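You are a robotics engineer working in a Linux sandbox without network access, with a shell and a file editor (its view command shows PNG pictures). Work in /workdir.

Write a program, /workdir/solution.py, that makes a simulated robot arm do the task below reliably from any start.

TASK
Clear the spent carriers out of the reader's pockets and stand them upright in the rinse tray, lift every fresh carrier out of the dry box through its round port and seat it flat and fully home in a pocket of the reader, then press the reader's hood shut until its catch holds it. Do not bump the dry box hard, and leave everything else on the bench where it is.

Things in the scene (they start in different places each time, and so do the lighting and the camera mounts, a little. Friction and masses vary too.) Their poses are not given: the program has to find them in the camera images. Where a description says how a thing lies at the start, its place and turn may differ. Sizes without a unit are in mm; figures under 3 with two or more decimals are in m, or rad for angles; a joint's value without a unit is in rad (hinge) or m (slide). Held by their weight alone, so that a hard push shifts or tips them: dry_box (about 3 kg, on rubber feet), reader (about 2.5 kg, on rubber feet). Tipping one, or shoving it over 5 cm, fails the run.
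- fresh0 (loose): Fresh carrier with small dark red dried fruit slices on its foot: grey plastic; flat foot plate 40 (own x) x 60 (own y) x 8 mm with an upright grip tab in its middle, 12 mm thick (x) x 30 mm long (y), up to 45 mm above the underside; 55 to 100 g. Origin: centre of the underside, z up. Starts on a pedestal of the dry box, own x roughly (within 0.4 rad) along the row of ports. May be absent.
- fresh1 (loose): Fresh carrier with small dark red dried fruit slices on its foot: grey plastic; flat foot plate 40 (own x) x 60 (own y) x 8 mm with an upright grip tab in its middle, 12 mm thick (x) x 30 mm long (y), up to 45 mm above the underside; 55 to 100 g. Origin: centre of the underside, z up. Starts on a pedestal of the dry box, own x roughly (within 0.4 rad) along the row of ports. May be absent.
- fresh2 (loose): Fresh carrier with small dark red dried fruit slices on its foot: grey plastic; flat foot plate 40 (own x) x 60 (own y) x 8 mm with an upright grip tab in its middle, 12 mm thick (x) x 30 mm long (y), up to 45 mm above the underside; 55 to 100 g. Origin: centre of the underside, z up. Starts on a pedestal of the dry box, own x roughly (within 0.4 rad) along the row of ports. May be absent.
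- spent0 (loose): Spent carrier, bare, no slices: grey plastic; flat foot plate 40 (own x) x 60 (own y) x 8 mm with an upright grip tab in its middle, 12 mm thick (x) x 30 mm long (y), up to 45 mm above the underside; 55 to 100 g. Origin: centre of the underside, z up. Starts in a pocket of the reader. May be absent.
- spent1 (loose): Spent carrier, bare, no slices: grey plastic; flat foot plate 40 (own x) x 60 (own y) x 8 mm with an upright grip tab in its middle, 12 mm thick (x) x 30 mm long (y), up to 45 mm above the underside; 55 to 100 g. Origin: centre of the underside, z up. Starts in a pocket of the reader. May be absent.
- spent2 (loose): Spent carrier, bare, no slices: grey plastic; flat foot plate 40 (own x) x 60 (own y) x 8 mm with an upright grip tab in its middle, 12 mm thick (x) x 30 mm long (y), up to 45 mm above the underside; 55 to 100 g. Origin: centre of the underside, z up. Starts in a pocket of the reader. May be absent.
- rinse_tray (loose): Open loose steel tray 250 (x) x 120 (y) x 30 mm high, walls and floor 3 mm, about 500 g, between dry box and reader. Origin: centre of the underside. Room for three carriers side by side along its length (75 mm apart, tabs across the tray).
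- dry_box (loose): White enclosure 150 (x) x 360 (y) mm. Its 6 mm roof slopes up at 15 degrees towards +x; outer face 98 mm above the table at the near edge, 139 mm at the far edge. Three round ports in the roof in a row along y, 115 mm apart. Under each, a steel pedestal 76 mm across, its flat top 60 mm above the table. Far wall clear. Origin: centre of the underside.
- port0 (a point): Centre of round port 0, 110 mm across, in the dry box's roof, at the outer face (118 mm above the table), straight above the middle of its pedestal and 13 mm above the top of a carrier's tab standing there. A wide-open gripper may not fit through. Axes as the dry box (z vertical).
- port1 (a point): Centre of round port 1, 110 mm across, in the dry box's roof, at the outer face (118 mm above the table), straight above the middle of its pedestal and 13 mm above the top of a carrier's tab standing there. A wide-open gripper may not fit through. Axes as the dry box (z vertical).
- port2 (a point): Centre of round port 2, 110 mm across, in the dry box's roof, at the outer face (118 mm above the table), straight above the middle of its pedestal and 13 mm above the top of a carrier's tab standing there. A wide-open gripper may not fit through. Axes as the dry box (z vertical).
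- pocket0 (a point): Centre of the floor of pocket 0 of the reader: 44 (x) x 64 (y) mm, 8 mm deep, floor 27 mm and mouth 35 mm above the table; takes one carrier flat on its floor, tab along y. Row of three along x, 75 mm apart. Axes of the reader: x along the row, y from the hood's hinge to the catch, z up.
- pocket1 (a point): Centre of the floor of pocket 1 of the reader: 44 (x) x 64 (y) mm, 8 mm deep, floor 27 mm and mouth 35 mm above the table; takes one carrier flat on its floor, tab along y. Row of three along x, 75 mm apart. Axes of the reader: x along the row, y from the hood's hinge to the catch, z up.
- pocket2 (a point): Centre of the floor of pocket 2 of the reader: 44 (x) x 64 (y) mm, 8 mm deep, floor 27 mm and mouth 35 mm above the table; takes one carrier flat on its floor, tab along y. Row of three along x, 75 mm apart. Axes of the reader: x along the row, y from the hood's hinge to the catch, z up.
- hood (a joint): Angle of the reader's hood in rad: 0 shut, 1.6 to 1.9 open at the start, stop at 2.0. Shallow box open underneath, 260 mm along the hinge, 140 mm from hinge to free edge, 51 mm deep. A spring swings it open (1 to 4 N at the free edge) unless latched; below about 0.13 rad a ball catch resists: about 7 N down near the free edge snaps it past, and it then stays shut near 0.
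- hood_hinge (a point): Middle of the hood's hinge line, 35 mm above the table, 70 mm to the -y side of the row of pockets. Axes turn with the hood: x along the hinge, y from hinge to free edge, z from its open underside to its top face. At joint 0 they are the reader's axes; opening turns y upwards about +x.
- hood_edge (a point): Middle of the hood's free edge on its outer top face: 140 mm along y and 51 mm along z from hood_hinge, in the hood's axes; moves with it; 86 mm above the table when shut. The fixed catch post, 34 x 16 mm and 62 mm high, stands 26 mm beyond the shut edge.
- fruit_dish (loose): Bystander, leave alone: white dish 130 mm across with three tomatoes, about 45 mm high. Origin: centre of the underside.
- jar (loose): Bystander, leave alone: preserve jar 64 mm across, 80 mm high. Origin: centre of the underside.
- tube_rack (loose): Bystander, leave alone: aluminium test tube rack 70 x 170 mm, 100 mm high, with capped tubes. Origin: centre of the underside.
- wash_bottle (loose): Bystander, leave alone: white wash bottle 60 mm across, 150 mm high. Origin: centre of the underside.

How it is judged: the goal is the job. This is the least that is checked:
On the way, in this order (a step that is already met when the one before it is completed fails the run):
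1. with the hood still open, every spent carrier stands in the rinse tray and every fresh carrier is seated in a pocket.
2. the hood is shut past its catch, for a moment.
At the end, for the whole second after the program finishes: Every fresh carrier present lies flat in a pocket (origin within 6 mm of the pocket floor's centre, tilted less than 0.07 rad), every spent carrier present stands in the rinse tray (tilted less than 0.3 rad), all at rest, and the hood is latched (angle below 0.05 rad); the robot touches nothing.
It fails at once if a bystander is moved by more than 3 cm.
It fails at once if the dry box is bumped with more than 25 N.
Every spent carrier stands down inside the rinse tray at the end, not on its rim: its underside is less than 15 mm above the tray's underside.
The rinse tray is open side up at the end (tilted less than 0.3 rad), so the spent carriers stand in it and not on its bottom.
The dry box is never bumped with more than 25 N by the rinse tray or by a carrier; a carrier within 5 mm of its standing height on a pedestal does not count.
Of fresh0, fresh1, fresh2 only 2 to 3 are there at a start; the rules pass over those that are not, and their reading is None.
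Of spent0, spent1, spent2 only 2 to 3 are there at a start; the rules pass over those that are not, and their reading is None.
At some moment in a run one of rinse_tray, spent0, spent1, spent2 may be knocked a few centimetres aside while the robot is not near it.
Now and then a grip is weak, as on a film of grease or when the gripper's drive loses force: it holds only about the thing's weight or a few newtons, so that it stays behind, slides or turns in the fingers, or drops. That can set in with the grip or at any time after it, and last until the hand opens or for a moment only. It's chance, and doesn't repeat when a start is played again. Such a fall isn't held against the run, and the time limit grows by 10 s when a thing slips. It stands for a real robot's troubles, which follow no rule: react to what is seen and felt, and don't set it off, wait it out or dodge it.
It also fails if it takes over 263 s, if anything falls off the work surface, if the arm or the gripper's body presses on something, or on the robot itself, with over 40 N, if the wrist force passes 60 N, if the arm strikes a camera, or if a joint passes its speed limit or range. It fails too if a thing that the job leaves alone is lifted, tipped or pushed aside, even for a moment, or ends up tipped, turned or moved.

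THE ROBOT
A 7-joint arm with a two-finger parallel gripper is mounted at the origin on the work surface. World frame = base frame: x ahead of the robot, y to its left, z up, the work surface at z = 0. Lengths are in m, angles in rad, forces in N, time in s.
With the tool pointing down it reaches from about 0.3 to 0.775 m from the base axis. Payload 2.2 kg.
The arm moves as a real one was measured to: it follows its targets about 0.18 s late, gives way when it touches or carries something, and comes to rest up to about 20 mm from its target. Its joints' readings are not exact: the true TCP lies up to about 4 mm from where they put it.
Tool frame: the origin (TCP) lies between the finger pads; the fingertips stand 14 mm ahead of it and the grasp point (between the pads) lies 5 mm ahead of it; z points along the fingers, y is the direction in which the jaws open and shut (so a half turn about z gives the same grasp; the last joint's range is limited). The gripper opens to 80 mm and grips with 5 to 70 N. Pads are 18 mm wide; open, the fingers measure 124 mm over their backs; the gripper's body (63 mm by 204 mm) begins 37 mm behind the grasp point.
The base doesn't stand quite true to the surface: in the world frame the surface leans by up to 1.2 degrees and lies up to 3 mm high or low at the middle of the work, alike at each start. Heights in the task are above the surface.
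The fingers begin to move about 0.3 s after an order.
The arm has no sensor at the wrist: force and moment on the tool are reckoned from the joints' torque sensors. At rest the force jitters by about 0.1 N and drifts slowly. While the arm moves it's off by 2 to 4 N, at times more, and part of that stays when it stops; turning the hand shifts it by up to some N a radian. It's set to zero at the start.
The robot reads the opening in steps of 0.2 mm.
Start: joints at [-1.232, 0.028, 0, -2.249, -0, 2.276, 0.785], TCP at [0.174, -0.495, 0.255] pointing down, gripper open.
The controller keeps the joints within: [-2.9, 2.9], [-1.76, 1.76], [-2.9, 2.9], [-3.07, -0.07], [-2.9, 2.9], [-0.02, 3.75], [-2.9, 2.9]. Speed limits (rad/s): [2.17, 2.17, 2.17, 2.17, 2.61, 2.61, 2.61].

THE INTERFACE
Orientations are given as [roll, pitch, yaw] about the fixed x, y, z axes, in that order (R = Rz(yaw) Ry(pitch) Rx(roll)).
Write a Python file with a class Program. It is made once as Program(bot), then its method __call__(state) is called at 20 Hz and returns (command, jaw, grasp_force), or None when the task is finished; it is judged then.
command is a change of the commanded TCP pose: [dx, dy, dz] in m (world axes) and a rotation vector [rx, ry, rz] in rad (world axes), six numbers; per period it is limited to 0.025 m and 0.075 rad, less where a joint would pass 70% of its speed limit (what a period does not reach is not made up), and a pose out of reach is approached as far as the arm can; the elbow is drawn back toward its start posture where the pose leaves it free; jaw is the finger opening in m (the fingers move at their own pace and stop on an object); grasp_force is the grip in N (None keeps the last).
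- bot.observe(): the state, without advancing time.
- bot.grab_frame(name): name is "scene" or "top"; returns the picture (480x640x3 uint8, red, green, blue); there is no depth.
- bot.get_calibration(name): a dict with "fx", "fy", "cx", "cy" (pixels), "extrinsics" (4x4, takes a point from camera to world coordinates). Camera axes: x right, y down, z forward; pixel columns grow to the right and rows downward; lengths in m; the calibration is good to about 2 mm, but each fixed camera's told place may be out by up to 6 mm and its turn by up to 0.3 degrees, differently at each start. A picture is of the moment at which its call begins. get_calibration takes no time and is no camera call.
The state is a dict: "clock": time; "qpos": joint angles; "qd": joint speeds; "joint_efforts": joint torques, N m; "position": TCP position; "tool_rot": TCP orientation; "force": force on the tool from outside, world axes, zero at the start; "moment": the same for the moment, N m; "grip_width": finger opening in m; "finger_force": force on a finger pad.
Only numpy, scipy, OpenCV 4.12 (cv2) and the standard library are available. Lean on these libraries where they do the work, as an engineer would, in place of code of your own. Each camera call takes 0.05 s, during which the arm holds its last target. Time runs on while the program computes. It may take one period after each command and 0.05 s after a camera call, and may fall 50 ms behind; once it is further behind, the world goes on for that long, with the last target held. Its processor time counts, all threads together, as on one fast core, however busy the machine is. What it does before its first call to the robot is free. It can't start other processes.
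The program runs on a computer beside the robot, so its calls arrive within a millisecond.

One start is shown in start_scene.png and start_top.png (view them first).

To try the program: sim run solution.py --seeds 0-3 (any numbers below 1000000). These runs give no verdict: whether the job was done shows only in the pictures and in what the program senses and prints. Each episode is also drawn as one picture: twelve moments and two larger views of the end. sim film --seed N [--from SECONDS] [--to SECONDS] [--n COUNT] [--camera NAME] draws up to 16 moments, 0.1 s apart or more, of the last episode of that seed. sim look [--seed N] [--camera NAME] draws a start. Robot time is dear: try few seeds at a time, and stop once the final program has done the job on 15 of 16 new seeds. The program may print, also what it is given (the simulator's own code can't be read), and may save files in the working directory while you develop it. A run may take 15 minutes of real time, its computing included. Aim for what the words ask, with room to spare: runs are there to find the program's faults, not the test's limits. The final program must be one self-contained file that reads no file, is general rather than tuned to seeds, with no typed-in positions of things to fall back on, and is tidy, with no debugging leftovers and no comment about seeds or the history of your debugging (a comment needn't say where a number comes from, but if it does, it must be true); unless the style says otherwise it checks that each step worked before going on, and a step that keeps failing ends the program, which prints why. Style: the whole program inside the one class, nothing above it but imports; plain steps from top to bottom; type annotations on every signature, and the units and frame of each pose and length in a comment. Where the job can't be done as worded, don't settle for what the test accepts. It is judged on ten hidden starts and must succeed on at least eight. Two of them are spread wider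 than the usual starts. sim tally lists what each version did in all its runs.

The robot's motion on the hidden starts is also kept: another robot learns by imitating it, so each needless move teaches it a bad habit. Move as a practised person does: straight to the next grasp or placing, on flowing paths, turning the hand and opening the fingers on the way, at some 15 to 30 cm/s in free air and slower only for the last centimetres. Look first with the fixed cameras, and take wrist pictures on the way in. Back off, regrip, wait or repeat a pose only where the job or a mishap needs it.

View /workdir/start_scene.png

View /workdir/start_top.png

```bash
cd /workdir; ls -la; sim --help; sim run --help; sim look --help; sim film --help; nproc; python3 -V
```

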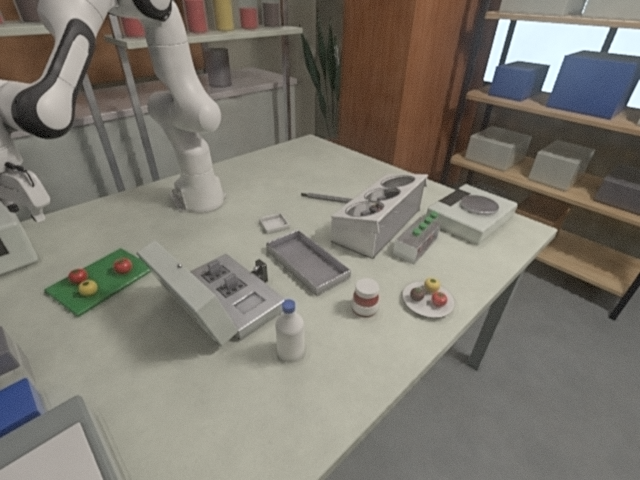

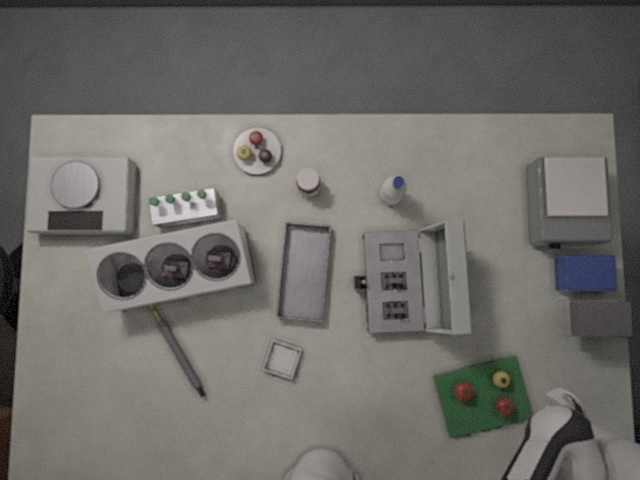

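```text
total 860
drwxr-xr-x  3 agent agent   4096 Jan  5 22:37 .
drwxr-xr-x 23 root  root    4096 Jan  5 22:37 ..
drwxr-xr-x  2 agent agent   4096 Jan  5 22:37 pics
-rw-r--r--  1 agent agent 434626 Jan  1  1970 start_scene.png
-rw-r--r--  1 agent agent 426965 Jan  1  1970 start_top.png
usage: sim [-h] {run,look,film,tally} ...

positional arguments:
  {run,look,film,tally}

options:
  -h, --help            show this help message and exit
usage: sim run [-h] [--seeds SEEDS] [--film] program

positional arguments:
  program

options:
  -h, --help     show this help message and exit
  --seeds SEEDS
  --film
usage: sim look [-h] [--seed SEED] [--camera CAMERA]

options:
  -h, --help       show this help message and exit
  --seed SEED
  --camera CAMERA
usage: sim film [-h] [--seed SEED] [--from START] [--to STOP] [--n N]
                [--camera CAMERA]

options:
  -h, --help       show this help message and exit
  --seed SEED
  --from START
  --to STOP
  --n N
  --camera CAMERA
4
Python 3.13.15
```

```bash
cd /workdir; ls -la . pics; sim tally; mkdir -p data; cat > grab.py <<'E'
import numpy as np, pickle, time
class Program:
    def __init__(s,bot):
        s.bot=bot
    def __call__(s,state):
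        b=s.bot
        d={'state':state}
        for n in('top','scene'):
            d[n]=[b.grab_frame(n) for _ in range(6)]
            d[n+'_cal']=b.get_calibration(n)
        k='%.6f'%abs(np.array(d['top_cal']['extrinsics'])[0,3])
        pickle.dump(d,open('data/raw_%s.pkl'%k,'wb'))
        print('KEY',k,state,d['top_cal'],d['scene_cal'])
        return None
E
time sim run grab.py --seeds 0-3; ls data pics
```

```text
.:
total 860
drwxr-xr-x  3 agent agent   4096 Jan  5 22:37 .
drwxr-xr-x 23 root  root    4096 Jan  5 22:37 ..
drwxr-xr-x  2 agent agent   4096 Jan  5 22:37 pics
-rw-r--r--  1 agent agent 434626 Jan  1  1970 start_scene.png
-rw-r--r--  1 agent agent 426965 Jan  1  1970 start_top.png

pics:
total 8
drwxr-xr-x 2 agent agent 4096 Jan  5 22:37 .
drwxr-xr-x 3 agent agent 4096 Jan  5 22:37 ..
no runs yet
seed 0: ran (1.9 s)
  peaks (forces smoothed over 0.04 s; joint_speed as a share of its limit): {'wrist_N': 0.08, 'joint_speed': 0.0}
  printed:
    KEY 0.441873 {'clock': 0.0, 'qpos': array([-1.23210211e+00,  2.76442832e-02,  1.04140168e-04, -2.25257121e+00,
           -1.94490758e-07,  2.27659026e+00,  7.85403918e-01]), 'qd': array([-2.37745351e-03, -8.36170643e-04, -2.11308407e-03,  9.22127622e-05,
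            1.12644047e-03,  3.93691785e-03,  2.85890599e-04]), 'joint_efforts': array([ -0.39456475, -29.43354478,  -0.35582172,  21.47939297,
             0.48024237,   2.43647361,   0.02991559]), 'position': array([ 0.1740052 , -0.49379167,  0.25314233]), 'tool_rot': array([-3.14158995,  0.00362523, -1.23200479]), 'force': array([0., 0., 0.]), 'moment': array([-0.00243106, -0.0015725 , -0.00365671]), 'finger_force': 0.0, 'grip_width': 0.08058499999999999} {'fx': 474.05701864617106, 'fy': 474.05701864617106, 'cx': 322.8932560833143, 'cy': 248.34258669150844, 'extrinsics': array([[-0.00732906, -0.99129229,  0.13147578,  0.44187286],
           [-0.99996888,  0.00764906,  0.00192905, -0.00986964],
           [-0.00291792, -0.13145755, -0.99131751,  1.25244755],
           [ 0.        ,  0.        ,  0.        ,  1.        ]])} {'fx': 362.1876833742301, 'fy': 362.1876833742301, 'cx': 317.5661503997856, 'cy': 240.20416794655912, 'extrinsics': array([[ 0.68456474,  0.46835259, -0.5585848 ,  1.09881931],
           [ 0.72880933, -0.42458387,  0.53718292, -0.49246811],
           [ 0.01442491, -0.7748383 , -0.63199488,  0.70275802],
           [ 0.        ,  0.        ,  0.        ,  1.        ]])}
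seed 1: ran (1.9 s)
  peaks (forces smoothed over 0.04 s; joint_speed as a share of its limit): {'wrist_N': 0.08, 'joint_speed': 0.0}
  printed:
    KEY 0.424105 {'clock': 0.0, 'qpos': array([-1.23209956e+00,  2.76466251e-02,  1.00576436e-04, -2.25257375e+00,
            5.27378118e-07,  2.27659702e+00,  7.85398867e-01]), 'qd': array([-2.03173123e-03,  4.18401715e-05,  2.39753458e-03,  2.13748883e-03,
            1.42321081e-03,  2.14234930e-03,  9.63223566e-04]), 'joint_efforts': array([ -0.39400755, -29.42939863,  -0.35382852,  21.4843285 ,
             0.48393572,   2.43806602,   0.02985067]), 'position': array([ 0.17400483, -0.49379202,  0.2531406 ]), 'tool_rot': array([-3.14158948,  0.00362335, -1.23200121]), 'force': array([0., 0., 0.]), 'moment': array([ 0.00360847, -0.00825602,  0.00244263]), 'finger_force': 0.0, 'grip_width': 0.08058499999999999} {'fx': 474.05701864617106, 'fy': 474.05701864617106, 'cx': 322.8932560833143, 'cy': 248.34258669150844, 'extrinsics': array([[-1.99617895e-02, -9.89860750e-01,  1.40631510e-01,
             4.24105404e-01],
           [-9.99765844e-01,  2.09379084e-02,  5.46462458e-03,
             6.02837331e-04],
           [-8.35374707e-03, -1.40489497e-01, -9.90046926e-01,
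             1.27333731e+00],
           [ 0.00000000e+00,  0.00000000e+00,  0.00000000e+00,
             1.00000000e+00]])} {'fx': 362.1876833742301, 'fy': 362.1876833742301, 'cx': 317.5661503997856, 'cy': 240.20416794655912, 'extrinsics': array([[ 0.70091371,  0.43751813, -0.56329198,  1.10209145],
           [ 0.71295895, -0.4073731 ,  0.57073346, -0.51369864],
           [ 0.02023624, -0.80163897, -0.59746586,  0.66431953],
           [ 0.        ,  0.        ,  0.        ,  1.        ]])}
seed 2: ran (1.9 s)
  peaks (forces smoothed over 0.04 s; joint_speed as a share of its limit): {'wrist_N': 0.08, 'joint_speed': 0.0}
  printed:
    KEY 0.435467 {'clock': 0.0, 'qpos': array([-1.23209612e+00,  2.76467126e-02,  1.02219966e-04, -2.25257144e+00,
           -2.25283492e-06,  2.27659907e+00,  7.85400570e-01]), 'qd': array([ 0.00146054,  0.00098513,  0.00126174, -0.00163137,  0.00113136,
            0.00093602,  0.00023241]), 'joint_efforts': array([-3.94639551e-01, -2.94332043e+01, -3.60025274e-01,  2.14793477e+01,
            4.81378257e-01,  2.43675500e+00,  2.54308644e-02]), 'position': array([ 0.17400752, -0.49379247,  0.25314173]), 'tool_rot': array([-3.14159155,  0.00361909, -1.23199603]), 'force': array([0., 0., 0.]), 'moment': array([ 0.00090878,  0.00474117, -0.00258222]), 'finger_force': 0.0, 'grip_width': 0.08058499999999999} {'fx': 474.05701864617106, 'fy': 474.05701864617106, 'cx': 322.8932560833143, 'cy': 248.34258669150844, 'extrinsics': array([[ 0.01421725, -0.99059031,  0.1361202 ,  0.43546723],
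           [-0.99965697, -0.01707615, -0.01985813,  0.01753228],
           [ 0.02199567, -0.13579118, -0.99049328,  1.27886959],
           [ 0.        ,  0.        ,  0.        ,  1.        ]])} {'fx': 362.1876833742301, 'fy': 362.1876833742301, 'cx': 317.5661503997856, 'cy': 240.20416794655912, 'extrinsics': array([[ 0.67793115,  0.46022686, -0.57323694,  1.11830332],
           [ 0.73509532, -0.43145683,  0.52295304, -0.48624394],
           [-0.00664996, -0.77590995, -0.63080863,  0.68879858],
           [ 0.        ,  0.        ,  0.        ,  1.        ]])}
seed 3: ran (1.9 s)
  peaks (forces smoothed over 0.04 s; joint_speed as a share of its limit): {'wrist_N': 0.08, 'joint_speed': 0.0}
  printed:
    KEY 0.448485 {'clock': 0.0, 'qpos': array([-1.23209860e+00,  2.76462528e-02,  9.96676481e-05, -2.25257173e+00,
            3.96667434e-06,  2.27659567e+00,  7.85401376e-01]), 'qd': array([ 2.26452114e-04,  1.45173599e-03, -6.21648544e-04, -1.08090781e-03,
           -1.40559557e-05, -1.09073197e-03, -7.59019652e-05]), 'joint_efforts': array([ -0.39043012, -29.43143378,  -0.35786061,  21.47556125,
             0.48127046,   2.43916153,   0.03071599]), 'position': array([ 0.17400536, -0.49379241,  0.25314154]), 'tool_rot': array([-3.1415869 ,  0.00362231, -1.2320059 ]), 'force': array([0., 0., 0.]), 'moment': array([-0.0024016 , -0.00333865, -0.00510538]), 'finger_force': 0.0, 'grip_width': 0.08058499999999999} {'fx': 474.05701864617106, 'fy': 474.05701864617106, 'cx': 322.8932560833143, 'cy': 248.34258669150844, 'extrinsics': array([[ 2.34626827e-02, -9.94096478e-01,  1.05932505e-01,
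             4.48485091e-01],
           [-9.99647220e-01, -2.20094760e-02,  1.48666636e-02,
             7.29489753e-04],
           [-1.24473790e-02, -1.06243946e-01, -9.94262182e-01,
             1.27986210e+00],
           [ 0.00000000e+00,  0.00000000e+00,  0.00000000e+00,
             1.00000000e+00]])} {'fx': 362.1876833742301, 'fy': 362.1876833742301, 'cx': 317.5661503997856, 'cy': 240.20416794655912, 'extrinsics': array([[ 0.6809447 ,  0.46396538, -0.56661313,  1.11751178],
           [ 0.73229994, -0.42383404,  0.53301173, -0.50169056],
           [ 0.00714906, -0.77788227, -0.62836937,  0.68999001],
           [ 0.        ,  0.        ,  0.        ,  1.        ]])}
4 run
data:
raw_0.424105.pkl
raw_0.435467.pkl
raw_0.441873.pkl
raw_0.448485.pkl

pics:

real	0m7.311s
user	0m0.025s
sys	0m0.004s
```

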